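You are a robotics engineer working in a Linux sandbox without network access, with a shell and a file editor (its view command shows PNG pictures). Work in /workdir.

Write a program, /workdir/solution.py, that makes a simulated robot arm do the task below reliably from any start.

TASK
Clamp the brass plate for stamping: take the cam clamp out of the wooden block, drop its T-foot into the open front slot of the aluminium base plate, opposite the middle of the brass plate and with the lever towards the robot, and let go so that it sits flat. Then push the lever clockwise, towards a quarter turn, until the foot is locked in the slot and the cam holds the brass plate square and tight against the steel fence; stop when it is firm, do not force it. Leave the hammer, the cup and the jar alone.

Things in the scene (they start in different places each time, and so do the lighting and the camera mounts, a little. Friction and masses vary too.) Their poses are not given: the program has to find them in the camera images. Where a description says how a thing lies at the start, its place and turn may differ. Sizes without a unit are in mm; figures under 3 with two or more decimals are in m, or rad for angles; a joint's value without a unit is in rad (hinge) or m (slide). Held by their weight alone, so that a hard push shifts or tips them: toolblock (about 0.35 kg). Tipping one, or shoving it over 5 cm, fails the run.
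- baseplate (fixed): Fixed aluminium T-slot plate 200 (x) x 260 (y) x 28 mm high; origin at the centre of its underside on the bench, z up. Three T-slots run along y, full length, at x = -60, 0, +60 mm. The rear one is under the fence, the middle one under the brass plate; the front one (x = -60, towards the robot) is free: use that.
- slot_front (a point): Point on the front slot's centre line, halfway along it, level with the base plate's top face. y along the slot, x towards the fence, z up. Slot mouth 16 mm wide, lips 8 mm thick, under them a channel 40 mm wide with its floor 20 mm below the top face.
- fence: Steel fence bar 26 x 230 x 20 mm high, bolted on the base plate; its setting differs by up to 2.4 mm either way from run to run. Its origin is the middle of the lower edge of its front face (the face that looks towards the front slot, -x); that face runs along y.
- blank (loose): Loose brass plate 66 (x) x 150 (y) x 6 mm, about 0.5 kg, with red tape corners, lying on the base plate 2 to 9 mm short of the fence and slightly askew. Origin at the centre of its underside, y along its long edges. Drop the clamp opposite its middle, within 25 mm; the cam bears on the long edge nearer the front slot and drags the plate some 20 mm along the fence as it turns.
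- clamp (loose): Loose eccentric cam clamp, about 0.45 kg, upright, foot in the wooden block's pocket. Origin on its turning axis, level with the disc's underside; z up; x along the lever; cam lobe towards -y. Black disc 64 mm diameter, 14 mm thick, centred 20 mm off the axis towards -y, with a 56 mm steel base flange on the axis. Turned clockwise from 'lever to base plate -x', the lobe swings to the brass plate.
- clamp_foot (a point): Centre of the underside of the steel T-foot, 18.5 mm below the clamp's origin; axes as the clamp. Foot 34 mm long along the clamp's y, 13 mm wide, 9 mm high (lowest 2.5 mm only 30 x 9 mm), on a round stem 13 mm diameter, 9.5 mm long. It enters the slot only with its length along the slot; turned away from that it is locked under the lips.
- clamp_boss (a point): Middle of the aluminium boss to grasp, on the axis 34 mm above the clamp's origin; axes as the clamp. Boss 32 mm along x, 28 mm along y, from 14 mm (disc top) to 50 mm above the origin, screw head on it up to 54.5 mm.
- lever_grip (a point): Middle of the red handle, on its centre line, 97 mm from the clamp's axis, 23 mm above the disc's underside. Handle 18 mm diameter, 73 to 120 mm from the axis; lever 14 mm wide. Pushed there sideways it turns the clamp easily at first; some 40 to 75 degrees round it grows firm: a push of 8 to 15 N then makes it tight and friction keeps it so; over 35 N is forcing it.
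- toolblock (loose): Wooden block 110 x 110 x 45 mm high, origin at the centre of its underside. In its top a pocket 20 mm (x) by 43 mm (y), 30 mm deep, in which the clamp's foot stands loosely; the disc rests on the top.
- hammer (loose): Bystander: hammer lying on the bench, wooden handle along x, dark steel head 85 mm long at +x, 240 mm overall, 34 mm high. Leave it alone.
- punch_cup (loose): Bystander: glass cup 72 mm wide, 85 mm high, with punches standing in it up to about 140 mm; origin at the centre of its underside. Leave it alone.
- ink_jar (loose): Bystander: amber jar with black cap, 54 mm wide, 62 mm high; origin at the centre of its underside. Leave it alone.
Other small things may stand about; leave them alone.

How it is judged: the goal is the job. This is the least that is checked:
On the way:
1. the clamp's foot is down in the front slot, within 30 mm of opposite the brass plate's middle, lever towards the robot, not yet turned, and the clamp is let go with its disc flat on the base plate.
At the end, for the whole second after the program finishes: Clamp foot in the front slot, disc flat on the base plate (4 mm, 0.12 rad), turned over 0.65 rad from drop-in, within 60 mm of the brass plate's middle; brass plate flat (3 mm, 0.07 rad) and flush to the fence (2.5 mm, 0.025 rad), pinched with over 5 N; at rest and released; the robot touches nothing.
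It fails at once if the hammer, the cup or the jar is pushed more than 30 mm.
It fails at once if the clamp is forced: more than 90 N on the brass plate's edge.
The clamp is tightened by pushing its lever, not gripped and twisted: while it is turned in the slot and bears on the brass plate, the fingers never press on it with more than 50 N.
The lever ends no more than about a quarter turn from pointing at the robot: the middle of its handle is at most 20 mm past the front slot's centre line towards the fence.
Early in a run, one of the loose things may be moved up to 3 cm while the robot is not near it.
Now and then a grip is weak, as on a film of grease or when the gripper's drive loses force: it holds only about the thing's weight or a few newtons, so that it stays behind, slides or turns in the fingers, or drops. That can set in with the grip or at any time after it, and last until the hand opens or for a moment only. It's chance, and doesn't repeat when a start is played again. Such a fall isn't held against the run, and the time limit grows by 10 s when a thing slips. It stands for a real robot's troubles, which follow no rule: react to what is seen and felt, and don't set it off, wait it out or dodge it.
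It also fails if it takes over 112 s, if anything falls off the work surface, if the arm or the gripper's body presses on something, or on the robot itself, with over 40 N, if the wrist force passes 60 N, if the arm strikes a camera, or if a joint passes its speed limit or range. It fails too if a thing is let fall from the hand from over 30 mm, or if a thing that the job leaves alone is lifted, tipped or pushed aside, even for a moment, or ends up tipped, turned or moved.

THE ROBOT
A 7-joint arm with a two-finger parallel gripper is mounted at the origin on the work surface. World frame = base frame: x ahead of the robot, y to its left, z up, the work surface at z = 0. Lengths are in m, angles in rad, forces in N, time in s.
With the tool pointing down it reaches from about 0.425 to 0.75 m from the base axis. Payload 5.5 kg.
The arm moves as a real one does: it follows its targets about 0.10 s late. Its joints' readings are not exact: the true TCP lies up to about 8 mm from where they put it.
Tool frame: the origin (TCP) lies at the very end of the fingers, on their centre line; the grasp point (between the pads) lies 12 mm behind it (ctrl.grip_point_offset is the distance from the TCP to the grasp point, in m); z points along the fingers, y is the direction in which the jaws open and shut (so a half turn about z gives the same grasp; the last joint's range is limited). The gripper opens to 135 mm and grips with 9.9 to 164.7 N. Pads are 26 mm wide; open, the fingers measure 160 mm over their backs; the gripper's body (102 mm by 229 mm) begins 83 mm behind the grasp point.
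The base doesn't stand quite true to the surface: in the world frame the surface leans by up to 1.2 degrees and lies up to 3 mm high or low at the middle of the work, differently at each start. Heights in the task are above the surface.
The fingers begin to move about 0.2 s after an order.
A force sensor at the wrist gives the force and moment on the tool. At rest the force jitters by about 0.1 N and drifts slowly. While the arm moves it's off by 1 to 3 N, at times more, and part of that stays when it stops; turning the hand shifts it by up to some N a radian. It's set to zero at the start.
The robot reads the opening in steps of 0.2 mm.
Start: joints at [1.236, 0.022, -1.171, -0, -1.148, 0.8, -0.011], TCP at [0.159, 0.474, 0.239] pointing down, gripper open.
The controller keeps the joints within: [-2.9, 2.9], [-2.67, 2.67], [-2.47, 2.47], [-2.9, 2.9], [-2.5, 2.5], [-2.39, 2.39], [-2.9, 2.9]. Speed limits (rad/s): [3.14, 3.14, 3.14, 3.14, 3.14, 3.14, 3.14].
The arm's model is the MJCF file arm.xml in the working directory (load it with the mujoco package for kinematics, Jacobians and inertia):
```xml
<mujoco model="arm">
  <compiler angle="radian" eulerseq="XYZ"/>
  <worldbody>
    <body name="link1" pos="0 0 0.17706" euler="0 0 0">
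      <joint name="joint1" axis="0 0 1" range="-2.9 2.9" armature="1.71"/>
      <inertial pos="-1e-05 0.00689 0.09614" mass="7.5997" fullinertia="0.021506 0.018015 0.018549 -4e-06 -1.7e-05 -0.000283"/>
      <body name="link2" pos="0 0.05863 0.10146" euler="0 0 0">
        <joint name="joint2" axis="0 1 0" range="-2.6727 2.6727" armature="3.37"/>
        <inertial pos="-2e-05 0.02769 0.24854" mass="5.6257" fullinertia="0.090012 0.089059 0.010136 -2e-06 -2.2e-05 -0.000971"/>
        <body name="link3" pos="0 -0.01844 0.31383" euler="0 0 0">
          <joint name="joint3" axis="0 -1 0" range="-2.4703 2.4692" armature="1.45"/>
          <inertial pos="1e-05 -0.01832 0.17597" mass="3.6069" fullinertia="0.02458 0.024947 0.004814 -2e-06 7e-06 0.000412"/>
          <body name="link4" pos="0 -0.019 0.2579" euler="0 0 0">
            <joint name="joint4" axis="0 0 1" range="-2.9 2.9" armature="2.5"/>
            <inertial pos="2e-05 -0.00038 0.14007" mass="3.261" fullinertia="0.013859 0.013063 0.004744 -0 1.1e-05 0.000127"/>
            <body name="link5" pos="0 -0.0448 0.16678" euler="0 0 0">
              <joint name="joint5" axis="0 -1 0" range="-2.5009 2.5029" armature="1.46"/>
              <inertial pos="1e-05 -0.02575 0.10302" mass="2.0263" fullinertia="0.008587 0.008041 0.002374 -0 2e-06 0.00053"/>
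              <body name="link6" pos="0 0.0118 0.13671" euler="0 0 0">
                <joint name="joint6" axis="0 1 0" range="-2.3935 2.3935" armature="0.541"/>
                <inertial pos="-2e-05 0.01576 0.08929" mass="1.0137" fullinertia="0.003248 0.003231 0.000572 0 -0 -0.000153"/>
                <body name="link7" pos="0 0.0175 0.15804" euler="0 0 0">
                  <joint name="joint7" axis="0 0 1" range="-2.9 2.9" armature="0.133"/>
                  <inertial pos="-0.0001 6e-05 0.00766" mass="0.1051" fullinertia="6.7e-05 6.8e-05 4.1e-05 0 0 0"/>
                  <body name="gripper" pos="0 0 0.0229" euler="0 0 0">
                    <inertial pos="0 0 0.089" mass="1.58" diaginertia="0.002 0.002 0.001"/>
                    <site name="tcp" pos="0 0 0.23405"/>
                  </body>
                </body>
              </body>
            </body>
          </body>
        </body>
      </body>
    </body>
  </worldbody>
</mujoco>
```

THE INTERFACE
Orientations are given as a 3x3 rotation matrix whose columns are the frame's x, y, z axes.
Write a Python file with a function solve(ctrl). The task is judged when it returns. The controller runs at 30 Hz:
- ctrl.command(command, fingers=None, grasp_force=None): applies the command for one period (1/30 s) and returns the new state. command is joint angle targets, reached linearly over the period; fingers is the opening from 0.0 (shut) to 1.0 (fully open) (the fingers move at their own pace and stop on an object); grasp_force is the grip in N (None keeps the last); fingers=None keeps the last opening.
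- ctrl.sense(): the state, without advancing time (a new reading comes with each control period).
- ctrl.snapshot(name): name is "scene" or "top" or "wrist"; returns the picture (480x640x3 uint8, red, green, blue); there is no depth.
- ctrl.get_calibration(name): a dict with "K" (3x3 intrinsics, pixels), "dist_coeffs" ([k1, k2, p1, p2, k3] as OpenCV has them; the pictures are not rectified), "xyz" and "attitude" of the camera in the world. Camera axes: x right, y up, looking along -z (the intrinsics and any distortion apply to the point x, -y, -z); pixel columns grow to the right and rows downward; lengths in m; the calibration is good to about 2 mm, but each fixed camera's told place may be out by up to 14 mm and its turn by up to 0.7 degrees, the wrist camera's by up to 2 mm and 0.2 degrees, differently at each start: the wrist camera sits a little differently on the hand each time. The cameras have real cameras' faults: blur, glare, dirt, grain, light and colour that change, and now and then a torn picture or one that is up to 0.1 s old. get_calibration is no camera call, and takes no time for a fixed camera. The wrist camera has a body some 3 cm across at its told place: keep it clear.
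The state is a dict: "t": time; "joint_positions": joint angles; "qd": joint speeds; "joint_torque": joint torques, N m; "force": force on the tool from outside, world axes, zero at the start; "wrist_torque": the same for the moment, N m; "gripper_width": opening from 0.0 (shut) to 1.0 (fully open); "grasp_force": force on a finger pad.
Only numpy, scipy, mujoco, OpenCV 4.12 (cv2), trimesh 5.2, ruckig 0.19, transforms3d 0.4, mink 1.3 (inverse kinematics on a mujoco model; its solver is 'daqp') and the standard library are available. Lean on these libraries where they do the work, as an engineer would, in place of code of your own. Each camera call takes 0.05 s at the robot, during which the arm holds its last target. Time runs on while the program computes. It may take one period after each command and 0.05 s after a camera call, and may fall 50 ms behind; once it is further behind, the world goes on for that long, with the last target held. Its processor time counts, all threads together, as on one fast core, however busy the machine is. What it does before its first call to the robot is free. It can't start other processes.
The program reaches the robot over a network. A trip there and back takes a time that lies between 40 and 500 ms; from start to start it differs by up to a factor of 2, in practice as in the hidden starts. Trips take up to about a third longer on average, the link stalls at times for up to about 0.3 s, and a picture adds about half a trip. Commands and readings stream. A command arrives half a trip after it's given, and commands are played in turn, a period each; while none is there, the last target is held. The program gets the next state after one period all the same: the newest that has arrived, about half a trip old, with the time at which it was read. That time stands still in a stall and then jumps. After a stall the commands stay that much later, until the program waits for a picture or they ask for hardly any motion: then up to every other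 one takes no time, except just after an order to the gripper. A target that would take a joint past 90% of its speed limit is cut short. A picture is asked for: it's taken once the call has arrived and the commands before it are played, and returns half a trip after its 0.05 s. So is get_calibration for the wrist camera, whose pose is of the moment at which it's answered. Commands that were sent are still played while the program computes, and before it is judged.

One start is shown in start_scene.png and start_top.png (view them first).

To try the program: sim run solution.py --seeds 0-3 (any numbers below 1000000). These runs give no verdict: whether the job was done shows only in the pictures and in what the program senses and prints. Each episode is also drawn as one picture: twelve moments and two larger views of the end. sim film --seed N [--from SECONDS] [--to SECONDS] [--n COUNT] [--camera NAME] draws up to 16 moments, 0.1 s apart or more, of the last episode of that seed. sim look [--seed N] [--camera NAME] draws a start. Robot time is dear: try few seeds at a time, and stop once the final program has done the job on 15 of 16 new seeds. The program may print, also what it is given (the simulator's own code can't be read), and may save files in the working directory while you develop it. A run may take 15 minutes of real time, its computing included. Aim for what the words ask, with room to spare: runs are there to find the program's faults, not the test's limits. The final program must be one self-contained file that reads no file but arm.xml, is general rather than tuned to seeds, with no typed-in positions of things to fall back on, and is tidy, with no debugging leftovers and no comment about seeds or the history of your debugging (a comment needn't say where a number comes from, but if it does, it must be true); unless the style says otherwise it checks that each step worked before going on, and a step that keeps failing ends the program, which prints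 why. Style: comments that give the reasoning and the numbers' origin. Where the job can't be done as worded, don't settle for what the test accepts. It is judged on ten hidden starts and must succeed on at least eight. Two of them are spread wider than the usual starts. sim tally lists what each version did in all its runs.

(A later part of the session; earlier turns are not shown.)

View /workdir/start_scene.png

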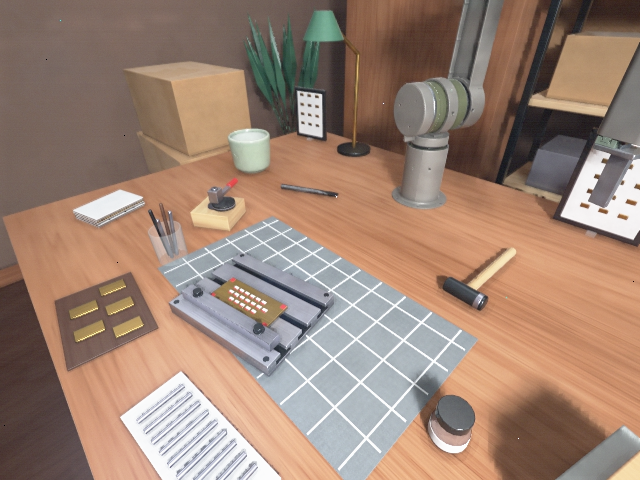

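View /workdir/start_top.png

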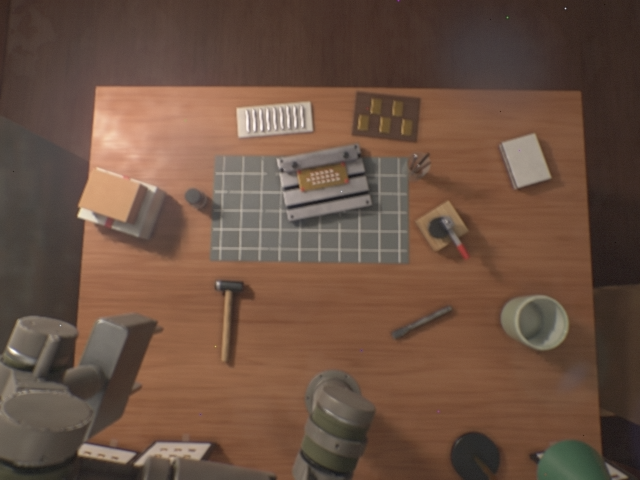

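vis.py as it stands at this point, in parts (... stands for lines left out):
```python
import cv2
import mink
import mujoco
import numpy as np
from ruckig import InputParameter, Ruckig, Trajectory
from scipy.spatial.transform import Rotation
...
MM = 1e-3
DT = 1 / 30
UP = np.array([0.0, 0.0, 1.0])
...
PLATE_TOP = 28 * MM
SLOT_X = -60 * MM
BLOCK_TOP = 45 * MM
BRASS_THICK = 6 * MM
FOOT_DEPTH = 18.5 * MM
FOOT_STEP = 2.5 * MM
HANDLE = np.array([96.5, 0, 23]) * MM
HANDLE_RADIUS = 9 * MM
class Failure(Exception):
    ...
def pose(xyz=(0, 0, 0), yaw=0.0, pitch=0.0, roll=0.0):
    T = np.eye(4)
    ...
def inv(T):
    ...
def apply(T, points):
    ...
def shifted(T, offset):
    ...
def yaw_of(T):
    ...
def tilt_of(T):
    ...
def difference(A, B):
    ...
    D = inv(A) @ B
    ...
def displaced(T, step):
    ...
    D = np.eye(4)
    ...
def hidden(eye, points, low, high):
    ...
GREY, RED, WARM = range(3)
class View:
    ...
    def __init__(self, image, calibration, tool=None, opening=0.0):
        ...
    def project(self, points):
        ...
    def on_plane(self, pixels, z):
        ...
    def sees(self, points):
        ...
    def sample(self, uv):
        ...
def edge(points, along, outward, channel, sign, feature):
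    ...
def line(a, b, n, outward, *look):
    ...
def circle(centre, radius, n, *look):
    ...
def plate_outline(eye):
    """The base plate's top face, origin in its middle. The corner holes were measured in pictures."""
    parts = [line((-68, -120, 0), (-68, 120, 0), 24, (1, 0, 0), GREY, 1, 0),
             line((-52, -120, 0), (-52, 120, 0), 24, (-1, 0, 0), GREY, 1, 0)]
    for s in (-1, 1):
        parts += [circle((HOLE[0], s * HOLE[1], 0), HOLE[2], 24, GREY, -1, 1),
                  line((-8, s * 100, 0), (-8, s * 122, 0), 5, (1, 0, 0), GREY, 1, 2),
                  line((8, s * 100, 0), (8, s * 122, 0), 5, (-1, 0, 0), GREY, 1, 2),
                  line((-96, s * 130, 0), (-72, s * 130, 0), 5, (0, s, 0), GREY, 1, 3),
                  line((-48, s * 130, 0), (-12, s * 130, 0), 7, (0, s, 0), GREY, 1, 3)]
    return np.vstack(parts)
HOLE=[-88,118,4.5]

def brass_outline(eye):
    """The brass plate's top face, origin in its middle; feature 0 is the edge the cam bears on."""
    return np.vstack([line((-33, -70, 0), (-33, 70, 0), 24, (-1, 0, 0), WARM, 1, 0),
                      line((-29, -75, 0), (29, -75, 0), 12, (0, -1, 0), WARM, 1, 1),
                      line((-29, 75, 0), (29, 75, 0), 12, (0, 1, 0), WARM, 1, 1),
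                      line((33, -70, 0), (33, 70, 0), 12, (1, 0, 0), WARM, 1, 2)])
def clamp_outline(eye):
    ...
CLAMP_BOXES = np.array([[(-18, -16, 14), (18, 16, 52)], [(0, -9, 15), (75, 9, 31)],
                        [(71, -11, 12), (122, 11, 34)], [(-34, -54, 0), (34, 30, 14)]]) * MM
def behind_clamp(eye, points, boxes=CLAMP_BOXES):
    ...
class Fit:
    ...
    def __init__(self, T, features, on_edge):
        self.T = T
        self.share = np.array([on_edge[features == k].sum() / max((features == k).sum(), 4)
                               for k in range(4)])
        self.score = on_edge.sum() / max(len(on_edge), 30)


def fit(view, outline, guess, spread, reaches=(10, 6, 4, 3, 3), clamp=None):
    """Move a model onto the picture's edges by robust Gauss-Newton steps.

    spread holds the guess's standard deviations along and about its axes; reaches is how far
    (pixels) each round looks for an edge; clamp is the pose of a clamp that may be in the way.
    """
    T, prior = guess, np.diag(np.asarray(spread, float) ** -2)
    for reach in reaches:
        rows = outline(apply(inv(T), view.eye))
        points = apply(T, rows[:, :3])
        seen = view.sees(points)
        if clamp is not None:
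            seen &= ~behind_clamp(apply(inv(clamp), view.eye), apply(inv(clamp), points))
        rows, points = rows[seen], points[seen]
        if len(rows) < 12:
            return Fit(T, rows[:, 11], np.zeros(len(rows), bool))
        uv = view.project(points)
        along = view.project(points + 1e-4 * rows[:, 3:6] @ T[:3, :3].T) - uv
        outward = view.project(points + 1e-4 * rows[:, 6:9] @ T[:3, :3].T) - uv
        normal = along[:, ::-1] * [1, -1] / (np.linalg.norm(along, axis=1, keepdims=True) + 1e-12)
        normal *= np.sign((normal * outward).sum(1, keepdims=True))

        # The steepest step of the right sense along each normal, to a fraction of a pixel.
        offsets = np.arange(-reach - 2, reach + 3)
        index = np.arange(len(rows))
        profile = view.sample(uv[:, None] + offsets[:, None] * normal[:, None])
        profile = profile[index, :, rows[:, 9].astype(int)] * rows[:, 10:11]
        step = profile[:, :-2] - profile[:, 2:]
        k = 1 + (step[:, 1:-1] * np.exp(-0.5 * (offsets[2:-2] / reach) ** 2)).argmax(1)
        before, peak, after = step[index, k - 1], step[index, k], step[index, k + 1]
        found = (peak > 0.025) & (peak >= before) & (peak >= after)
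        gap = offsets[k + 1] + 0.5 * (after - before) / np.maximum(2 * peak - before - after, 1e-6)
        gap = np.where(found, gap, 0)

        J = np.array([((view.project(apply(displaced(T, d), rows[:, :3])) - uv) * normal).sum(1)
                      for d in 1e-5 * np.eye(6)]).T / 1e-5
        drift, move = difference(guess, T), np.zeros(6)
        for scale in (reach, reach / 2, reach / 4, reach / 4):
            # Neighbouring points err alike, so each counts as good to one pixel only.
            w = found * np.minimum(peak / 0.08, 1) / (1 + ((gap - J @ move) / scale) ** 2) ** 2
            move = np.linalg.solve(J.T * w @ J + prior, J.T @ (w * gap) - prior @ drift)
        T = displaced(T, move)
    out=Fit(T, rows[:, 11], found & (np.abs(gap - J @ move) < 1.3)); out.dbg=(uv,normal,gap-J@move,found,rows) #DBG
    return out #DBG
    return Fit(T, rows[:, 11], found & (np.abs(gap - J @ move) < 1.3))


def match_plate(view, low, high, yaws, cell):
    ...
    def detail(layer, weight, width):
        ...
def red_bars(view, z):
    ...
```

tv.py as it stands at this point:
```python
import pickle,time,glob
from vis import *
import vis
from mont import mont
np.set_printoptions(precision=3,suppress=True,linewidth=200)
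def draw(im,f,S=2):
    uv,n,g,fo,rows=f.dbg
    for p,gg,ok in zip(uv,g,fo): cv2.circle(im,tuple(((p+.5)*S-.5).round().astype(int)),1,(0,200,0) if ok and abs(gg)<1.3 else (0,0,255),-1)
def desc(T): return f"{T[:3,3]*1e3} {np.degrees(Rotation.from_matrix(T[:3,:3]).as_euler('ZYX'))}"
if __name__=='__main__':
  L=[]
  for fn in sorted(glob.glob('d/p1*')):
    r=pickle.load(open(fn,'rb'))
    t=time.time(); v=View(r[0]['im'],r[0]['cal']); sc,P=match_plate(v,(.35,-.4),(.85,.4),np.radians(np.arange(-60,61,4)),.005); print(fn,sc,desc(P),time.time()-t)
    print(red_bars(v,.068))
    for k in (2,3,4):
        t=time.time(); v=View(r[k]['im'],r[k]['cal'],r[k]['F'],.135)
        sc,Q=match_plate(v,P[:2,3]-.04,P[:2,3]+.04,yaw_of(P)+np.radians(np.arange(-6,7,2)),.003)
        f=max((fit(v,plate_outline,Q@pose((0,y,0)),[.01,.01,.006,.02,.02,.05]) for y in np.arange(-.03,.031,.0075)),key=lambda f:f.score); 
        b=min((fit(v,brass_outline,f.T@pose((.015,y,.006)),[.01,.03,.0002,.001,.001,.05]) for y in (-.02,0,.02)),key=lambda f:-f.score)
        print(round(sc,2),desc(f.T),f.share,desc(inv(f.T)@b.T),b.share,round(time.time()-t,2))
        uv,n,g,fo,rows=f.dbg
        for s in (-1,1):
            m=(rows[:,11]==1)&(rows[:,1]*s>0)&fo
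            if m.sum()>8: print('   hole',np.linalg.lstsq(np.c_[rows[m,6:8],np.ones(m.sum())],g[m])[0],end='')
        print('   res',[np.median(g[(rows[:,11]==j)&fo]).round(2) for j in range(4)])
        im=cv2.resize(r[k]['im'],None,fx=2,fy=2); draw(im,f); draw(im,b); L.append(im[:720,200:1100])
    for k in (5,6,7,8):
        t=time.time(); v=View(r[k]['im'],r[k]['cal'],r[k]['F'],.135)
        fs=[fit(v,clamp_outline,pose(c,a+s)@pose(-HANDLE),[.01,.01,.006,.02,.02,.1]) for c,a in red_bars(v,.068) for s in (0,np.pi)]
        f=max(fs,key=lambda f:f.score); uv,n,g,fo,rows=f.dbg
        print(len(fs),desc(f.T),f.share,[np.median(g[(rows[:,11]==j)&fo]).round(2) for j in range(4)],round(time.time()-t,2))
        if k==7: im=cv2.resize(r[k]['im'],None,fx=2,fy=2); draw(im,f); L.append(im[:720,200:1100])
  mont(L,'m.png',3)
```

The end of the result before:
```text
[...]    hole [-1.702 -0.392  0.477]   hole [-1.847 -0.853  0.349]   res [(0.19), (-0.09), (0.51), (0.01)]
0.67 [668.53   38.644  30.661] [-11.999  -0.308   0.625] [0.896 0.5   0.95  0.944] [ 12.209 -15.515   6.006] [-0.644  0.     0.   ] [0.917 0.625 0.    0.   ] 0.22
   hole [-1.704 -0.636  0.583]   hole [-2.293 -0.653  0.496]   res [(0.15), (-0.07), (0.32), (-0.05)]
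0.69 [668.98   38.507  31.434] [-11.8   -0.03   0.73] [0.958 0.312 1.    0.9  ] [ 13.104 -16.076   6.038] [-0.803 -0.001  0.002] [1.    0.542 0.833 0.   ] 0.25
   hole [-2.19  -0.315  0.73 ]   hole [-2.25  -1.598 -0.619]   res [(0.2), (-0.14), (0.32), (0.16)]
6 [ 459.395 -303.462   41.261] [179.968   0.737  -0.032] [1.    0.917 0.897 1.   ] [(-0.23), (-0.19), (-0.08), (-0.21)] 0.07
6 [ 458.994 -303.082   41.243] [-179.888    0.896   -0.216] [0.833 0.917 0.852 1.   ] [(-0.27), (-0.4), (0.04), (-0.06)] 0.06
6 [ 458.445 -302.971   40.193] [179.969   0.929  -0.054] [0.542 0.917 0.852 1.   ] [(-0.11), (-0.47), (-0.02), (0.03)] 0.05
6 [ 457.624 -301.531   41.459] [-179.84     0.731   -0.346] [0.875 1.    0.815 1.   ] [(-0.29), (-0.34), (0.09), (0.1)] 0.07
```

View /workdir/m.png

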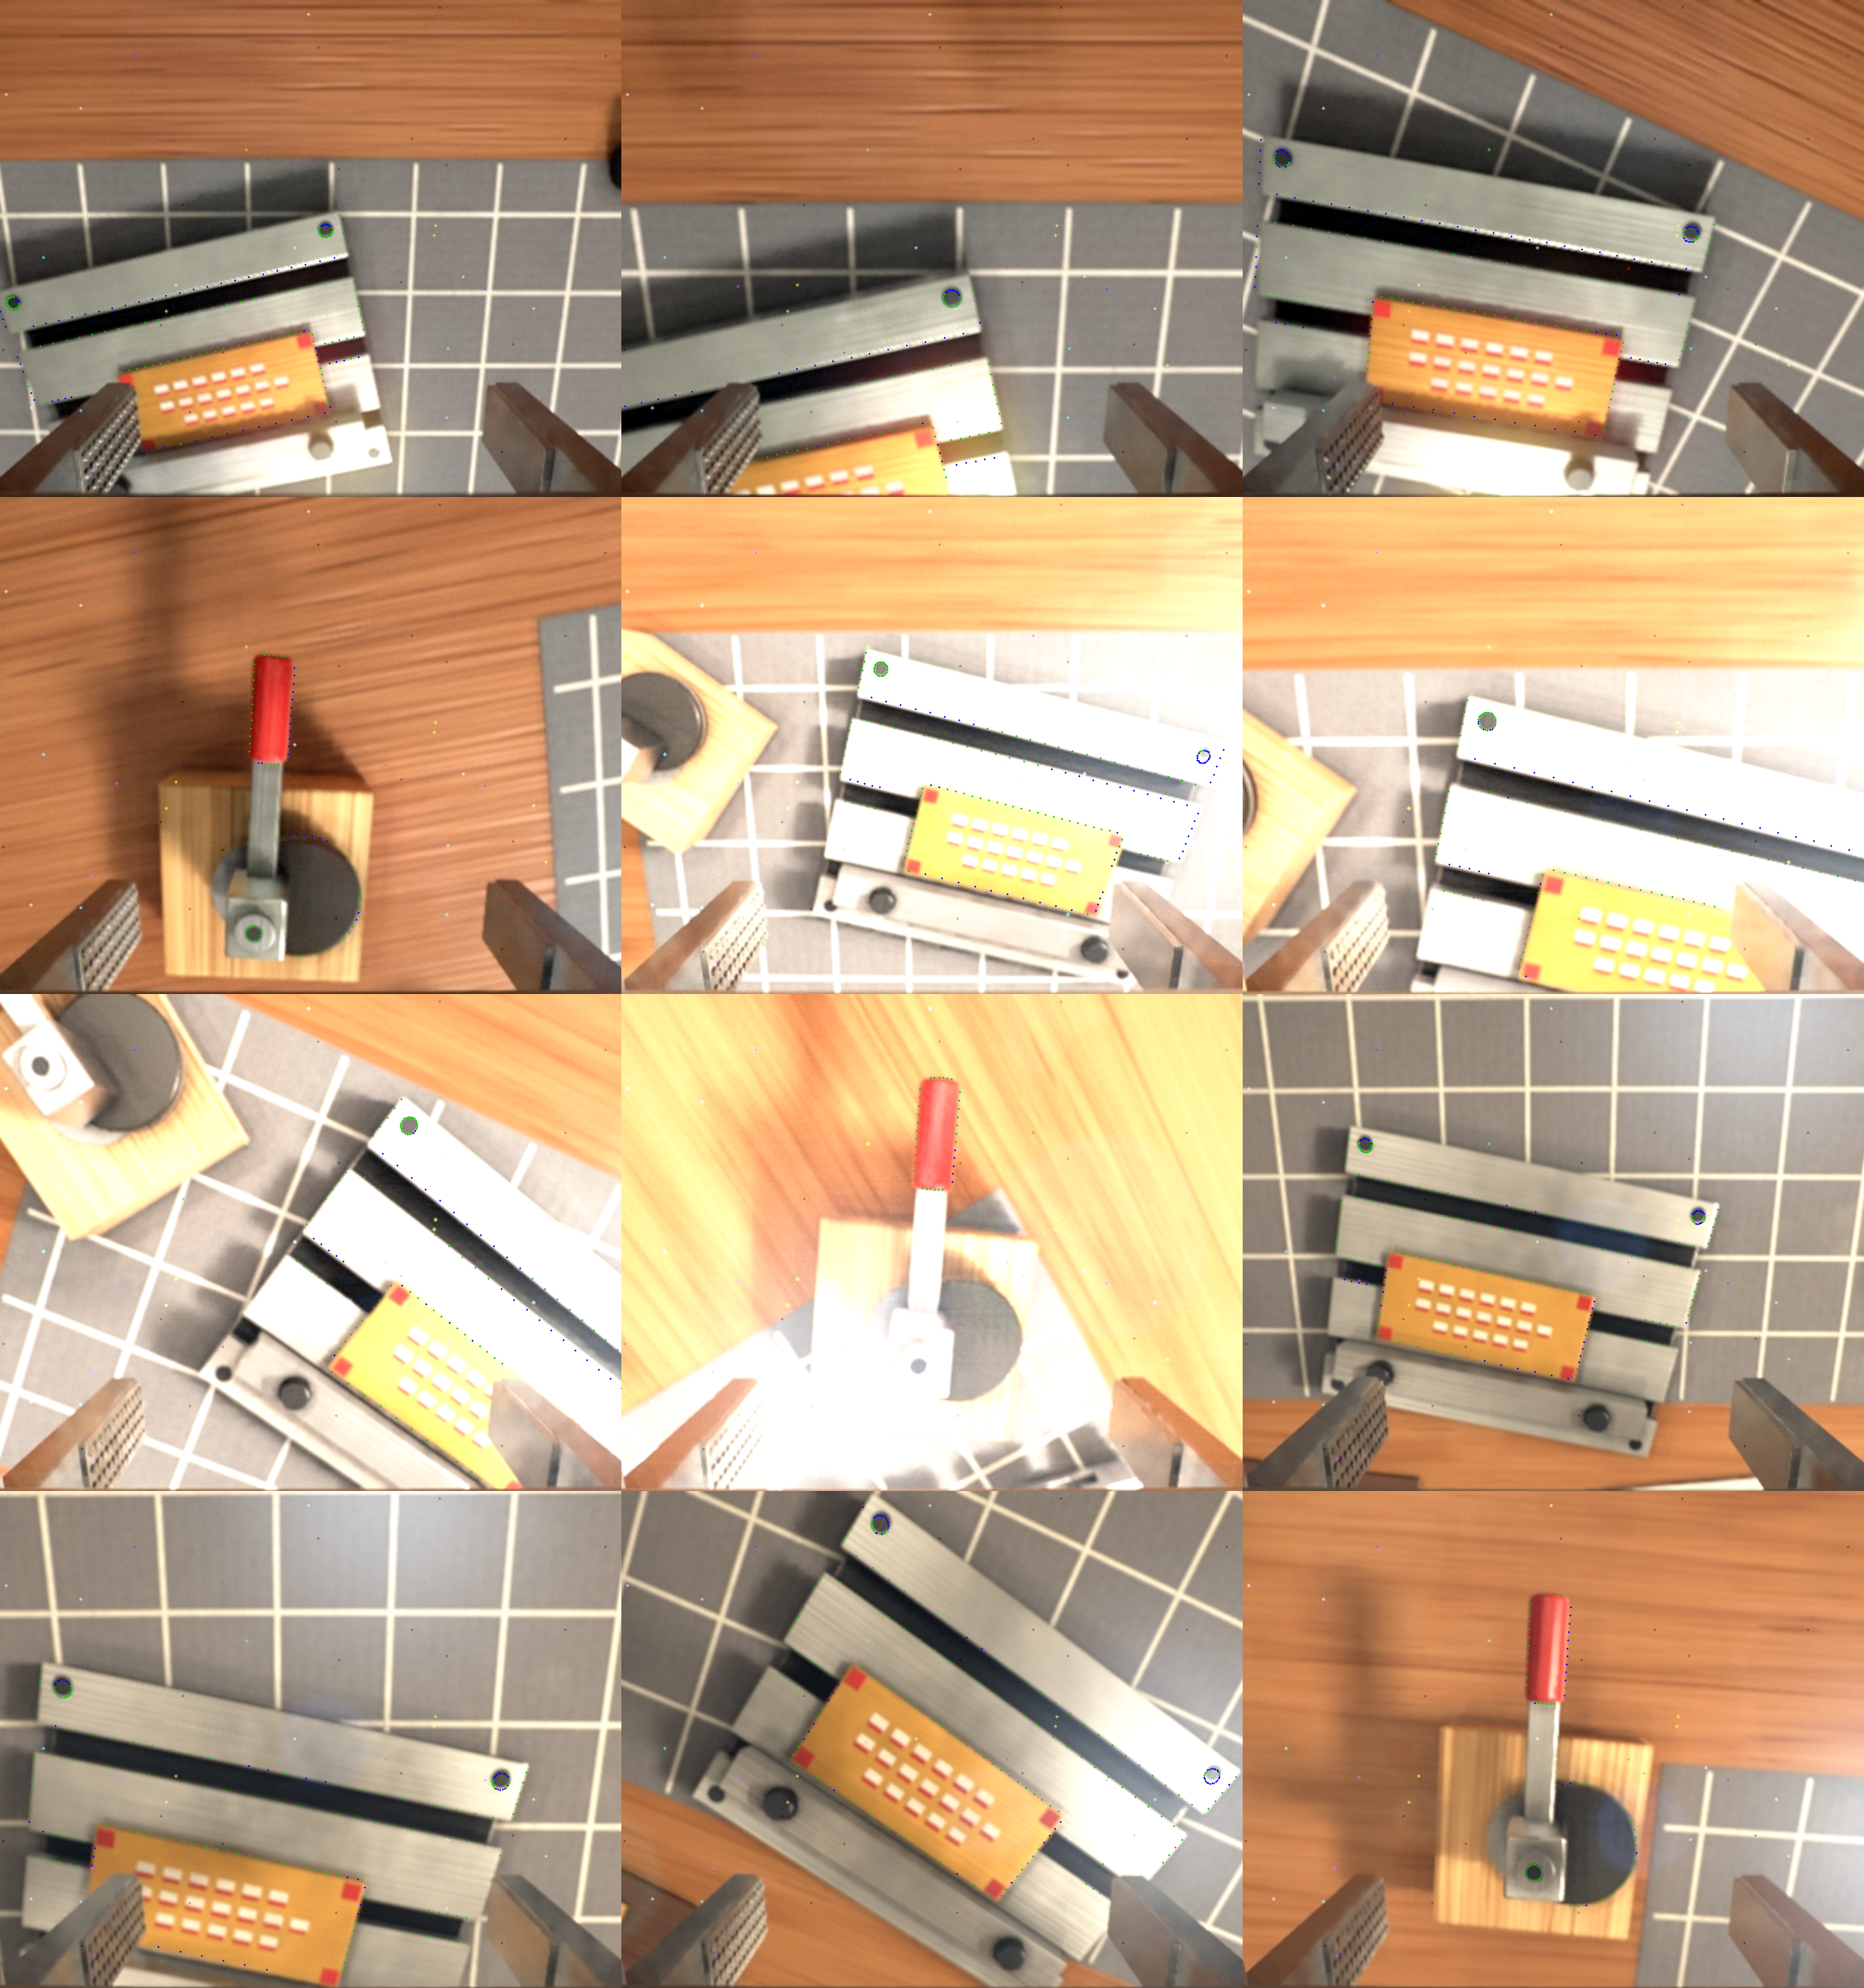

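```bash
cd /workdir; python - <<'E'
s=open('vis.py').read()
s=s.replace("circle((HOLE[0], s * HOLE[1], 0), HOLE[2], 24","circle((-90, s * 118, 0), 5, 24").replace("HOLE=[-88,118,4.5]\n","\n")
s=s.replace("self.score = on_edge.sum() / max(len(on_edge), 30)","self.score = on_edge.sum()")
s=s.replace("T, prior = guess, np.diag(np.asarray(spread, float) ** -2)","""# Besides the pose, each feature may look swollen or shrunk by a pixel or so (blooming).
    T, swell, prior = guess, np.zeros(4), np.diag(np.r_[spread, [0.5] * 4] ** -2)""")
s=s.replace("""        offsets = np.arange(-reach""","""        feature = np.eye(4)[rows[:, 11].astype(int)]
        expected = uv + (feature @ swell)[:, None] * normal
        offsets = np.arange(-reach""").replace("view.sample(uv[:, None] +","view.sample(expected[:, None] +")
s=s.replace("drift, move = difference(guess, T), np.zeros(6)","J = np.c_[J, feature]\n        drift, move = np.r_[difference(guess, T), swell], np.zeros(10)")
s=s.replace("T = displaced(T, move)\n    out","T, swell = displaced(T, move[:6]), swell + move[6:]\n    out").replace("out.dbg=(uv,","out.swell=swell; out.dbg=(expected,")
s=s.replace("for scale in (reach, reach / 2, reach / 4, reach / 4):","for scale in (reach, reach / 1.5, reach / 2, reach / 2):")
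open('vis.py','w').write(s)
s=open('tv.py').read()
s=s.replace("[np.median(g[(rows[:,11]==j)&fo]).round(2) for j in range(4)]","f.swell")
open('tv.py','w').write(s)
E
python -W ignore tv.py | sed 's/np.float64//g'
```

```text
d/p1_5545.pkl 0.72084916 [560.  45.  28.] [12.  0.  0.] 0.08288049697875977
[(array([ 0.42 , -0.36 ,  0.068]), (2.8872632994902614)), (array([0.508, 0.7  , 0.068]), (2.8546905756716656)), (array([ 0.421, -0.36 ,  0.068]), (2.886973014931443)), (array([ 0.42 , -0.361,  0.068]), (2.8864080253061823))]
0.66 [581.734  11.883  30.718] [12.87   0.051  0.519] [1.    1.    1.    0.667] [11.648 17.487  6.014] [ 0.391 -0.003 -0.   ] [0.917 0.667 0.333 0.   ] 0.31
   hole [-0.045 -0.08  -0.077]   hole [-0.177  0.063  0.058]   res [ 0.748  0.015  0.55  -0.354]
0.44 [580.51   11.839  30.24 ] [12.879  0.379  0.414] [0.969 1.    1.    0.588] [ 9.868 17.327  5.999] [ 0.883 -0.    -0.   ] [0.938 0.571 0.    0.   ] 0.25
   hole [-0.18  -0.026 -0.1  ]   hole [-0.157  0.044  0.092]   res [ 0.675  0.15   0.809 -0.11 ]
0.66 [582.115  11.35   29.818] [12.833  0.186  0.457] [0.979 0.958 1.    0.833] [10.936 16.642  6.002] [ 0.55  -0.     0.001] [0.833 0.619 0.    0.   ] 0.28
   hole [-0.245 -0.175 -0.057]   hole [-0.251  0.053  0.014]   res [ 0.738  0.176  0.648 -0.616]
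6 [ 531.372 -411.03    46.735] [165.022  -0.383   0.675] [0.875 1.    0.815 1.   ] [-0.329 -0.199 -0.003 -0.099] 0.08
6 [ 530.813 -411.027   46.851] [165.051  -0.344   0.989] [0.875 1.    0.741 1.   ] [-0.78  -0.259  0.108  0.027] 0.06
6 [ 531.402 -410.446   46.758] [165.168  -0.304   0.797] [0.917 0.917 0.667 1.   ] [-0.939 -0.29   0.014  0.032] 0.06
12 [ 530.479 -408.084   46.633] [165.256  -0.712   0.343] [0.958 1.    0.667 1.   ] [-0.799 -0.454 -0.003  0.071] 0.13
d/p1_5720.pkl 0.6374491 [565.  65.  28.] [-16.   0.   0.] 0.0684511661529541
[(array([ 0.437, -0.269,  0.068]), (0.9575865081522027)), (array([ 0.438, -0.268,  0.068]), (1.007529633601813)), (array([ 0.437, -0.266,  0.068]), (0.9009470638786701))]
0.6 [561.763  65.973  33.837] [-13.78    0.172   0.627] [0.958 0.896 1.    0.458] [14.212  4.473  6.036] [-0.323 -0.003  0.002] [0.708 0.762 0.917 0.   ] 0.32
   hole [0.132 0.065 0.033]   hole [ 0.466  0.05  -0.76 ]   res [ 0.964 -0.968  0.869  0.318]
0.57 [560.725  66.36   34.029] [-13.813   0.641   0.212] [0.917 0.875 0.9   0.632] [11.374  3.645  6.005] [ 0.387 -0.001 -0.001] [1.   1.   0.25 0.  ] 0.34
   hole [ 0.306  0.046 -0.012]   hole [ 0.967 -0.047 -0.678]   res [ 1.188 -0.941  0.536  0.342]
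0.52 [561.054  65.997  29.303] [-13.669   0.188  -0.788] [0.979 0.5   1.    0.706] [16.112  3.628  6.026] [-0.763 -0.003 -0.   ] [0.643 0.917 1.    0.   ] 0.48
   hole [-0.026  0.169 -0.125]   res [ 1.224 -0.69   0.499  0.482]
4 [ 496.393 -189.441   46.77 ] [-125.247   -0.094    0.928] [0.917 0.833 0.897 1.   ] [-0.661 -0.741  0.042 -0.594] 0.12
4 [ 495.858 -189.237   46.135] [-125.329   -0.159    1.01 ] [1.    0.75  0.741 1.   ] [-0.937 -0.725  0.096 -0.448] 0.06
4 [ 495.046 -188.626   44.067] [-125.297   -0.301    0.797] [1.    0.417 0.704 1.   ] [-1.024 -0.198  0.134 -0.527] 0.08
4 [ 493.208 -188.403   45.576] [-124.965    0.043    0.564] [1.    0.75  0.926 1.   ] [-1.075 -0.482 -0.021 -0.688] 0.13
d/p1_6982.pkl 0.7278553 [675.  30.  28.] [-12.   0.   0.] 0.0927133560180664
[(array([ 0.363, -0.299,  0.068]), (3.1206182626346015)), (array([ 0.36 , -0.3  ,  0.068]), (3.1192078525212956))]
0.72 [669.439  38.401  30.313] [-11.777  -0.196   1.199] [1.    0.958 1.    0.958] [ 13.302 -15.743   6.033] [-0.699 -0.002 -0.001] [1.    0.708 0.667 0.   ] 0.34
   hole [ 0.042 -0.227 -0.011]   hole [ 0.147 -0.293 -0.013]   res [0.235 0.061 0.39  0.24 ]
0.67 [668.715  38.101  30.726] [-11.817  -0.412   1.141] [1.    0.917 1.    0.889] [ 12.123 -15.281   6.022] [-0.686 -0.002 -0.001] [0.958 0.625 0.167 0.   ] 0.37
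   hole [ 0.148 -0.209  0.036]   hole [ 0.248 -0.165 -0.053]   res [0.305 0.152 0.453 0.013]
0.69 [668.901  38.074  30.57 ] [-11.795  -0.427   1.134] [0.979 0.938 1.    0.905] [ 13.513 -15.726   6.04 ] [-0.807 -0.001  0.001] [1.    0.708 0.917 0.   ] 0.41
   hole [ 0.035 -0.433  0.481]   hole [ 0.094 -0.558 -0.603]   res [ 0.203 -0.256  0.313  0.333]
6 [ 459.354 -303.342   41.398] [179.883   0.707  -0.189] [0.458 0.833 0.828 1.   ] [ 0.004 -0.402 -0.099 -0.175] 0.17
6 [ 458.856 -303.333   41.919] [-179.809    0.979    0.07 ] [0.792 1.    0.889 0.875] [-0.511 -0.437  0.03  -0.016] 0.09
6 [ 458.287 -303.114   40.422] [-179.696    0.893    0.08 ] [0.917 0.917 0.852 1.   ] [-0.928 -0.405 -0.124  0.03 ] 0.08
6 [ 457.544 -302.016   41.588] [-179.821    0.671    0.113] [0.917 1.    0.926 1.   ] [-0.538 -0.369  0.284  0.085] 0.17
```

```bash
cd /workdir; cat > arm.py <<'E'


# --------------------------------------------------------------------- arm

FLIP = pose(roll=np.pi)  # a hand pointing down, its camera on the frame's +x side
MAX_OPENING = 135 * MM


class Arm:
    """Cartesian moves, readings and wrist pictures."""

    def __init__(self, ctrl):
        model = mujoco.MjModel.from_xml_path("arm.xml")
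        self.solver, self.reader = mink.Configuration(model), mink.Configuration(model)
        self.reach = mink.FrameTask("tcp", "site", position_cost=1.0, orientation_cost=0.3)
        self.posture = mink.PostureTask(model, cost=1e-3)
        self.limits = [mink.ConfigurationLimit(model)]

        self.ctrl = ctrl
        self.state = ctrl.sense()
        self.q = np.array(self.state["joint_positions"])
        # Spend the spare joint on keeping the start's elbow-up shape.
        self.posture.set_target(self.q * [0, 1, 1, 0, 1, 1, 0])
        self.target = self.tool()
        self.lens = ctrl.get_calibration("wrist")
        camera = np.eye(4)
        camera[:3, :3], camera[:3, 3] = self.lens["attitude"], self.lens["xyz"]
        self.mount = inv(self.target) @ camera  # saves a network trip with every picture

    @property
    def force(self):
        return np.array(self.state["force"])

    @property
    def opening(self):
        return self.state["gripper_width"] * MAX_OPENING

    def tool(self):
        """The tool's pose according to the latest joint readings."""
        self.reader.update(np.array(self.state["joint_positions"]))
        return self.reader.get_transform_frame_to_world("tcp", "site").as_matrix()

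    def joints_for(self, T):
        """Joint angles for a tool pose, or None if it is out of reach."""
        self.solver.update(self.q)
        self.reach.set_target(mink.SE3.from_matrix(T))
        for _ in range(40):
            step = mink.solve_ik(self.solver, [self.reach, self.posture], 1.0, "daqp",
                                 damping=1e-7, limits=self.limits)
            size = np.abs(step).max()
            self.solver.integrate_inplace(step, min(1.0, 0.3 / (size + 1e-12)))
            if size < 3e-3:  # Newton's next step would be about the square of this
                break
        return self.solver.q if np.abs(self.reach.compute_error(self.solver)).max() < 1e-3 else None

    def step(self, T):
        q = self.joints_for(T)
        if q is None or np.abs(q - self.q).max() > 2.6 * DT:  # the joints' limit is 3.14 rad/s
            raise Failure(f"the arm cannot reach {T[:3, 3].round(3)}")
        self.target, self.q = T, q
        self.state = self.ctrl.command(q)

    def wait(self, seconds):
        for _ in range(round(seconds / DT)):
            self.state = self.ctrl.command(self.q)

    def settle(self, seconds=0.15):
        """Wait until the readings show the arm as it is after the last command.

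        The wrist camera's calibration is answered only once all commands are played,
        so asking for it takes just as long as the network needs at this moment.
        """
        self.wait(seconds)
        self.ctrl.get_calibration("wrist")
        self.state = self.ctrl.sense()

    def resting_force(self):
        self.settle()
        readings = []
        for _ in range(3):
            self.wait(DT)
            readings.append(self.force)
        return np.mean(readings, axis=0)

    def fingers(self, opening, force=None):
        self.state = self.ctrl.command(self.q, fingers=opening / MAX_OPENING, grasp_force=force)

    def fingers_rest(self):
        """Wait for the fingers to start (0.2 s after the order) and to stop again."""
        self.settle(0.35)
        for _ in range(15):
            before, t = self.opening, self.state["t"]
            self.wait(0.15)
            if abs(self.opening - before) < 0.3 * MM and self.state["t"] > t + 0.08:
                return

    def follow(self, path, length, speed, stop=None):
        """Follow path(0..1) smoothly. Returns False at once if stop() comes true."""
        profile, trajectory = InputParameter(1), Trajectory(1)
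        profile.target_position = [max(length, 1e-5)]
        profile.max_velocity, profile.max_acceleration, profile.max_jerk = [speed], [0.7], [4.0]
        Ruckig(1).calculate(profile, trajectory)
        for t in np.arange(DT, trajectory.duration + DT, DT):
            self.step(path(trajectory.at_time(min(t, trajectory.duration))[0][0] / max(length, 1e-5)))
            if stop is not None and stop():
                return False
        return True

    def move(self, goal, speed=0.35, stop=None):
        """Go to a tool pose, swinging round the base so as to stay within reach."""
        def polar(T):
            bearing = np.arctan2(T[1, 3], T[0, 3])
            local = pose(yaw=-bearing) @ T
            # Angles taken from the hand's usual attitude never wind the last joint past its limit.
            angles = Rotation.from_matrix((pose(yaw=np.pi) @ local @ FLIP)[:3, :3]).as_euler("ZYX")
            return np.r_[bearing, local[0, 3], local[2, 3], angles]

        def path(s):
            bearing, radius, z, yaw, pitch, roll = a + s * (b - a)
            return pose(yaw=bearing) @ pose((radius, 0, z), yaw + np.pi, pitch, roll) @ FLIP

        a, b = polar(self.target), polar(goal)
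        # Metres that a radian of each angle counts for.
        length = np.linalg.norm((b - a) * [max(a[1], b[1]), 1, 1, 0.2, 0.4, 0.4])
        return self.follow(path, length, speed, stop)

    def rise(self, z, speed=0.25):
        if self.target[2, 3] < z:
            self.move(shifted(self.target, (z - self.target[2, 3]) * UP), speed)

    def look(self):
        self.wait(0.3)  # the arm is 0.1 s late, and the picture may be 0.1 s old
        image = self.ctrl.snapshot("wrist")
        self.state = self.ctrl.sense()
        tool = self.tool()
        camera = tool @ self.mount
        return View(image, dict(self.lens, attitude=camera[:3, :3], xyz=camera[:3, 3]), tool, self.opening)

    def overview(self):
        image = self.ctrl.snapshot("top")
        self.state = self.ctrl.sense()
        return View(image, self.ctrl.get_calibration("top"))
E
cat > job0.py <<'E'

def D(T): return f"{(T[:3,3]*1e3).round(1)} {np.degrees(Rotation.from_matrix(T[:3,:3]).as_euler('ZYX')).round(2)}"
def level(T): return pose(T[:3,3],yaw_of(T))
def solve(ctrl):
    arm=Arm(ctrl)
    def P(*a): print(round(arm.state['t'],2),*a)
    v=arm.overview()
    sc,plate=match_plate(v,(.35,-.4),(.85,.4),np.radians(np.arange(-60,61,4)),.005)
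    c=[]
    for cen,a in red_bars(v,.068):
        for s in (0,np.pi):
            T=pose(cen,a+s)@pose(-HANDLE)
            if .35<np.hypot(*T[:2,3])<.8:
                c.append((v.sample(v.project(apply(T,circle((0,-25,14),15,8,0,0,0)[:,:3]))[None])[0,:,GREY].mean(),T))
    clamp=min(c,key=lambda x:x[0])[1]
    arm.move(plate@pose((-.02,0,.14),np.pi)@FLIP)
    v=arm.look()
    sc,Q=match_plate(v,plate[:2,3]-.04,plate[:2,3]+.04,yaw_of(plate)+np.radians(np.arange(-6,7,2)),.003)
    f=max((fit(v,plate_outline,Q@pose((0,y,0)),[.01,.01,.006,.02,.02,.05]) for y in np.arange(-.03,.031,.0075)),key=lambda f:f.score); plate=f.T
    b=max((fit(v,brass_outline,plate@pose((.013,y,.006)),[.01,.03,.0002,.001,.001,.05]) for y in (-.02,0,.02)),key=lambda f:f.score)
    brass=inv(plate)@b.T; P('plate',D(plate),f.share,D(brass),b.share)
    arm.fingers(.07)
    arm.move(clamp@pose((0.01,0,.115))@FLIP)
    v=arm.look()
    f=max([fit(v,clamp_outline,pose(c,a+s)@pose(-HANDLE),[.01,.01,.006,.02,.02,.1]) for c,a in red_bars(v,.068) for s in (0,np.pi)],key=lambda f:f.score)
    clamp=f.T; P('clamp',D(clamp),f.share)
    arm.move(level(clamp)@pose((0,0,.068))@FLIP)
    v=arm.look(); f=fit(v,clamp_outline,clamp,[.004,.004,.004,.02,.02,.03]); clamp=f.T; P('clamp',D(clamp),f.share)
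    f0=arm.force
    arm.move(level(clamp)@pose((0,0,.0225))@FLIP,.08)
    v=arm.look(); f=fit(v,clamp_outline,clamp,[.004,.004,.004,.02,.02,.03]); clamp=f.T; P('clamp',D(clamp),f.share, D(inv(v.tool@FLIP)@clamp))
    arm.fingers(0,45); arm.fingers_rest(); P('grip',arm.opening,arm.state['grasp_force'],arm.force-f0)
    held=inv(arm.tool())@clamp
    arm.rise(arm.target[2,3]+.035,.08)
    v=arm.look(); f=fit(v,clamp_outline,v.tool@held,[.004,.002,.004,.02,.05,.02]); held=inv(v.tool)@f.T; P('held',D(FLIP@held),f.share,arm.force-f0)
    seat=lambda z: plate@pose((SLOT_X,brass[1,3],z),np.pi)
    g=seat(.028)@inv(held); arm.move(shifted(g,(arm.target[2,3]-g[2,3])*UP),.25); arm.move(g,.15)
    for i in range(2):
        v=arm.look(); f=fit(v,clamp_outline,v.tool@held,[.004,.002,.004,.02,.05,.02]); held=inv(v.tool)@f.T; P('held',D(FLIP@held),f.share,arm.force-f0)
        g=fit(v,plate_outline,plate,[.004,.004,.004,.01,.01,.02],clamp=f.T); plate=g.T; P('plate',D(plate),g.share,'rel',D(inv(seat(0))@f.T),'track',D(inv(arm.target)@v.tool))
        arm.move(seat(.024)@inv(held),.05)
    f0=arm.resting_force()
    arm.move(seat(-.004)@inv(held),.008,stop=lambda:(arm.force-f0)[2]>6)
    F=arm.resting_force(); P('down',F-f0,D(inv(seat(0))@arm.tool()@held),D(inv(seat(0))@arm.target@held))
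    arm.fingers(.07); arm.fingers_rest()
    arm.rise(arm.target[2,3]+.06,.1)
    v=arm.look(); f=fit(v,clamp_outline,seat(0),[.004,.004,.004,.02,.02,.03]); clamp=f.T
    g=fit(v,plate_outline,plate,[.004,.004,.004,.01,.01,.02],clamp=f.T); plate=g.T; P('placed',f.share,g.share,D(inv(seat(0))@f.T))
    arm.fingers(0,60)
    axis=seat(0)
    push=lambda a,z=.013: axis@pose(yaw=-a)@pose((.097,.022,z))@FLIP
    arm.move(push(-.15,.08)); arm.move(push(-.15),.1)
    f0=arm.resting_force()
    F=lambda: (arm.force-f0)@(-arm.target[:3,1])
    A=[0]
    def sweep(a0,a1,sp,lim):
        def path(s): A[0]=a0+s*(a1-a0); return push(A[0])
        return arm.follow(path,abs(a1-a0)*.097,sp,lambda:F()>lim)
    sweep(-.15,.5,.04,6)
    sweep(A[0],1.6,.008,5)
    for i in range(10):
        arm.resting_force(); P('push',np.degrees(A[0]),F(),arm.force-f0)
        if F()>10: break
        sweep(A[0],A[0]+.01,.008,20)
    sweep(A[0],A[0]-.15,.03,50); arm.resting_force(); P('off',F())
    arm.rise(.14); arm.fingers(.135); arm.move(axis@pose((-0.02,-.02,.11))@FLIP)
    v=arm.look(); f=max([fit(v,clamp_outline,pose(c,a+s)@pose(-HANDLE),[.01,.01,.006,.02,.02,.1]) for c,a in red_bars(v,.051) for s in (0,np.pi)],key=lambda f:f.score)
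    g=fit(v,plate_outline,plate,[.004,.004,.004,.01,.01,.02],clamp=f.T); plate=g.T;
    b=max((fit(v,brass_outline,plate@pose((.018,y+brass[1,3],.006)),[.01,.03,.0002,.001,.001,.05],clamp=f.T) for y in (-.02,0,.02)),key=lambda f:f.score)
    P('end',D(inv(seat(0))@f.T),f.share,D(inv(plate)@b.T),b.share)
E
cat > rec.py <<'E'

_solve=solve
def solve(ctrl):
    import pickle,zlib
    class W:
        grip_point_offset=ctrl.grip_point_offset
        def __init__(s): s.log=[]; s.pics=[]; s.cal={}
        def command(s,q,fingers=None,grasp_force=None):
            if 'HOOK' in globals(): fingers,grasp_force=HOOK(s,fingers,grasp_force)
            r=ctrl.command(q,fingers=fingers,grasp_force=grasp_force); s.log.append((np.array(q),r)); return r
        def sense(s): return ctrl.sense()
        def snapshot(s,n):
            im=ctrl.snapshot(n); s.pics.append((n,im,ctrl.sense())); return im
        def get_calibration(s,n):
            c=ctrl.get_calibration(n); s.cal.setdefault(n,(c,ctrl.sense())); return c
    w=W(); np.set_printoptions(precision=3,suppress=True,linewidth=200)
    try: _solve(w)
    finally:
        k=zlib.crc32(np.array(w.cal['top'][0]['xyz']).tobytes())%100000
        pickle.dump((w.log,w.pics,w.cal),open(f'd/r{k}.pkl','wb')); print('rec',k)
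E
cat vis.py arm.py job0.py rec.py > dev.py; sim run dev.py --seeds 0-2
```

```text
seed 0: ran (42.23 s, 0.63 s of it while the program computed)
  peaks (forces smoothed over 0.04 s; joint_speed as a share of its limit): {'wrist_N': 35.03, 'joint_speed': 0.44}
  printed:
    4.17 plate [561.2  66.7  33.6] [-13.82   0.1    0.62] [0.979 0.979 1.    0.875] [13.5  4.3  6.1] [ 0.19 -0.01  0.  ] [0.875 0.625 0.667 0.   ]
    7.32 clamp [ 496.  -189.6   47.3] [-125.44   -0.08    1.26] [0.875 0.75  0.741 0.938]
    8.94 clamp [ 495.6 -189.    46.7] [-125.28    0.23    1.01] [0.917 0.667 0.7   0.938]
    10.67 clamp [ 495.3 -188.4   46.5] [-125.21    0.38    0.76] [0.875 0.5   0.467 1.   ] [ -0.1  -0.6 -22.6] [0.05 0.37 0.76]
    11.66 grip 0.027807043503995266 44.98974323272705 [-0.342  0.258  0.391]
    13.22 held [ -0.8  -0.4 -19.2] [-0.05  3.05  0.53] [0.958 0.667 0.75  0.938] [ 0.056 -0.009 -4.169]
    16.99 held [ -1.1   1.1 -16.8] [-0.56  4.44  1.88] [1.    0.833 0.867 1.   ] [ 0.611 -1.156 -4.447]
    16.99 plate [560.9  66.7  33.2] [-13.94   0.3    0.46] [0.857 1.    0.    0.476] rel [-0.6  1.7 30.6] [-0.46  1.58  1.22] track [ 0.1 -0.  -0.1] [0.06 0.   0.  ]
    18.39 held [ -1.2   1.4 -16.7] [-0.63  4.65  2.22] [0.958 1.    0.8   1.   ] [ 0.625 -1.103 -4.201]
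    18.39 plate [560.7  66.6  33.5] [-13.98   0.44   0.27] [1.    0.979 0.    0.5  ] rel [-0.2  0.2 23.5] [-0.04  0.36  0.14] track [-0.1  0.1  0.1] [-0.   -0.01 -0.01]
    21.02 down [-2.519 -4.357 38.953] [-0.5 -0.1 18.5] [-0.01  0.04 -0.02] [-0. -0. 15.] [-0.  0. -0.]
    23.9 placed [0.333 0.25  0.074 0.375] [0.867 0.958 0.    0.636] [1.1 2.  0.6] [-2.23 -0.5  -0.36]
    28.93 push 26.07333522464684 4.293260232432858 [-2.767 -3.286  6.45 ]
    29.76 push 26.646293019777662 4.8363715066826405 [-2.952 -3.842  6.701]
    30.64 push 27.219250814908488 4.900336039825818 [-3.489 -3.46   6.924]
    31.45 push 27.79220861003931 4.579869822122766 [-2.535 -3.876  6.627]
    32.31 push 28.365166405170136 4.485637645472578 [-3.095 -3.249  6.873]
    33.12 push 28.938124200300958 5.09779639446667 [-3.462 -3.741  7.651]
    33.9 push 29.51108199543178 5.0864047809428286 [-3.085 -4.082  7.389]
    34.71 push 30.084039790562606 5.151200274589458 [-3.933 -3.36   7.85 ]
    35.49 push 30.65699758569343 5.209357110752726 [-3.324 -4.034  7.301]
    36.27 push 31.229955380824254 4.892189778549648 [-3.648 -3.265  7.975]
    37.73 off 0.5172922662053957
    40.68 end [10.  -9.7  9.4] [-19.15  -0.46   0.9 ] [0.5   0.5   0.571 0.25 ] [13.3  4.2  6.1] [ 0.08 -0.01  0.  ] [0.714 0.708 0.    0.   ]
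    rec 31833
seed 1: ran (44.96 s, 0.52 s of it while the program computed)
  peaks (forces smoothed over 0.04 s; joint_speed as a share of its limit): {'wrist_N': 35.84, 'joint_speed': 0.42}
  printed:
    4.2 plate [582.1  11.2  30.1] [12.87  0.06  0.38] [0.958 0.979 1.    0.833] [10.9 16.6  6. ] [ 0.65 -0.   -0.  ] [0.792 0.708 0.083 0.   ]
    7.28 clamp [ 530.5 -411.    47.5] [165.03  -0.37   1.02] [0.917 1.    0.778 1.   ]
    8.98 clamp [ 530.6 -410.4   46.6] [165.23  -0.16   0.44] [0.833 0.917 0.667 1.   ]
    10.65 clamp [ 530.4 -410.2   46.7] [165.34  -0.13   0.36] [0.833 0.75  0.667 0.938] [  0.2  -0.7 -22.5] [ 0.17 -0.14  0.36]
    11.68 grip 0.027807043503995266 45.00006437301636 [-0.086 -0.968  1.788]
    13.25 held [ -1.7   1.1 -23.2] [ 0.07  3.39 -0.14] [0.792 0.833 0.938 1.   ] [ 0.24  -0.176 -3.836]
    17.14 held [ -1.5   1.2 -23.4] [0.05 3.21 0.08] [0.75  0.833 0.375 1.   ] [ 0.353 -0.445 -3.795]
    17.14 plate [581.3  10.7  29.4] [12.92  0.21  0.49] [1.    0.938 0.    0.636] rel [-0.4  0.2 28.5] [-0.09 -0.04  0.38] track [ 0.2 -0.5 -0.1] [0.01 0.01 0.05]
    18.36 held [ -1.8   1.6 -21.9] [-0.13  4.34  0.41] [0.75  0.75  0.438 1.   ] [ 0.502 -0.5   -3.717]
    18.36 plate [581.4  10.4  29.6] [12.93  0.37  0.58] [0.929 0.917 0.    0.55 ] rel [-0.3  0.1 24.9] [-0.18  1.27  0.45] track [ 0.1 -0.1  0.2] [0.   0.02 0.02]
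    23.39 down [-7.433  3.808 38.925] [0.5 0.1 0.2] [-0.   -0.05 -0.01] [-0.  -0.  -2.8] [ 0.  0. -0.]
    26.29 placed [0.625 1.    0.391 1.   ] [1.    0.958 0.    0.714] [ 0.7 -0.5 -2.4] [ 0.47 -0.32 -0.28]
    36.52 push 53.16628708675387 7.973958977720166 [-6.791 -4.701  2.335]
    37.33 push 53.73924488188469 8.911805062362975 [-7.547 -5.26   2.581]
    38.13 push 54.31220267701551 9.262601582402823 [-7.937 -5.353  2.36 ]
    38.93 push 54.88516047214634 10.186775115488242 [-8.852 -5.742  2.969]
    40.25 off -0.21003960624792845
    43.38 end [ 1.8 -6.9 -3.4] [-50.23   0.22   0.33] [0.708 0.917 0.536 1.   ] [15.4 13.7  6. ] [ 0.05 -0.   -0.  ] [0.941 0.625 0.083 0.   ]
    rec 82615
seed 2: ran (55.75 s, 0.53 s of it while the program computed)
  peaks (forces smoothed over 0.04 s; joint_speed as a share of its limit): {'wrist_N': 30.33, 'joint_speed': 0.54}
  printed:
    4.53 plate [669.4  37.4  30.6] [-11.8   -0.28   1.17] [1.    0.979 1.    1.   ] [ 13.1 -15.7   6. ] [-0.7 -0.   0. ] [0.958 0.708 0.833 0.   ]
    7.56 clamp [ 458.8 -303.7   42.1] [-179.81    0.92   -0.01] [0.833 1.    0.926 1.   ]
    9.24 clamp [ 458.7 -303.7   41.5] [-179.73    1.14    0.29] [0.792 1.    0.81  1.   ]
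    10.89 clamp [ 458.4 -303.8   41.4] [-179.71    1.05    0.48] [0.917 0.75  0.688 0.938] [  0.4   0.3 -22.6] [-0.01  1.04  0.48]
    11.84 grip 0.027807043503995266 44.910829067230225 [-0.924 -2.351  1.365]
    13.33 held [  0.2   0.4 -21.9] [-0.23  1.65  0.75] [0.833 0.917 0.75  0.938] [-0.282  0.072 -5.161]
    17.07 held [ -0.6   0.6 -18.7] [-0.37  4.21  0.93] [0.833 1.    0.875 1.   ] [-0.241  0.266 -5.267]
    17.07 plate [669.1  36.9  30.7] [-11.85  -0.27   1.13] [0.821 0.896 0.    0.864] rel [-1.1 -0.1 31. ] [-0.21  2.56  0.14] track [ 0.  -0.2  0.1] [0.09 0.02 0.  ]
    18.49 held [ -0.7   0.7 -18.5] [-0.43  4.4   0.96] [0.708 0.917 0.875 1.   ] [-0.249  0.438 -4.776]
    18.49 plate [668.8  36.7  30.7] [-11.89  -0.28   1.1 ] [0.821 0.833 0.    0.9  ] rel [-0.3 -0.1 24.1] [-0.02  0.17  0.01] track [-0.   0.   0.1] [-0. -0. -0.]
    21.13 down [-3.52  -0.887 35.135] [-0.3 -0.3 18.1] [ 0.01  0.03 -0.06] [-0.   0.  14.8] [-0.  0. -0.]
    23.88 placed [0.208 0.083 0.76  0.25 ] [1.    0.979 0.    0.818] [ 6.1 -5.5 10.4] [-0.93  1.44 -0.02]
    42.36 push 91.67324722093173 0.13498959659926374 [-0.002  0.579  0.692]
    43.11 push 92.24620501606255 0.44164093133314464 [-0.338  0.475  0.453]
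    43.8 push 92.81916281119337 -0.034524048104411516 [0.25  0.827 0.639]
    44.62 push 93.3921206063242 0.4850169273162547 [-0.295  0.767  0.278]
    45.43 push 93.96507840145502 0.24496684802717308 [-0.039  0.768  0.309]
    46.2 push 94.53803619658584 -0.10331242610270773 [0.257 0.51  0.173]
    46.99 push 95.11099399171667 0.11222191337055643 [0.015 0.436 0.213]
    47.74 push 95.68395178684749 0.1954747971863486 [-0.036  0.536  0.11 ]
    48.58 push 96.2569095819783 -0.0575135231161431 [0.25  0.583 0.359]
    49.33 push 96.82986737710914 0.08972471819874665 [0.078 0.514 0.004]
    50.77 off -0.2750174263493861
    54.21 end [ 7.8 -5.6  7.2] [-6.38 -0.7   1.31] [0.25  0.5   0.724 0.25 ] [ 13.3 -15.4   6. ] [-0.63 -0.   -0.  ] [0.917 0.958 0.417 0.   ]
    rec 76870
seed 0 drawn, picture: /workdir/pics/film_7_0.png
seed 1 drawn, picture: /workdir/pics/film_7_1.png
seed 2 drawn, picture: /workdir/pics/film_7_2.png
3 run
```

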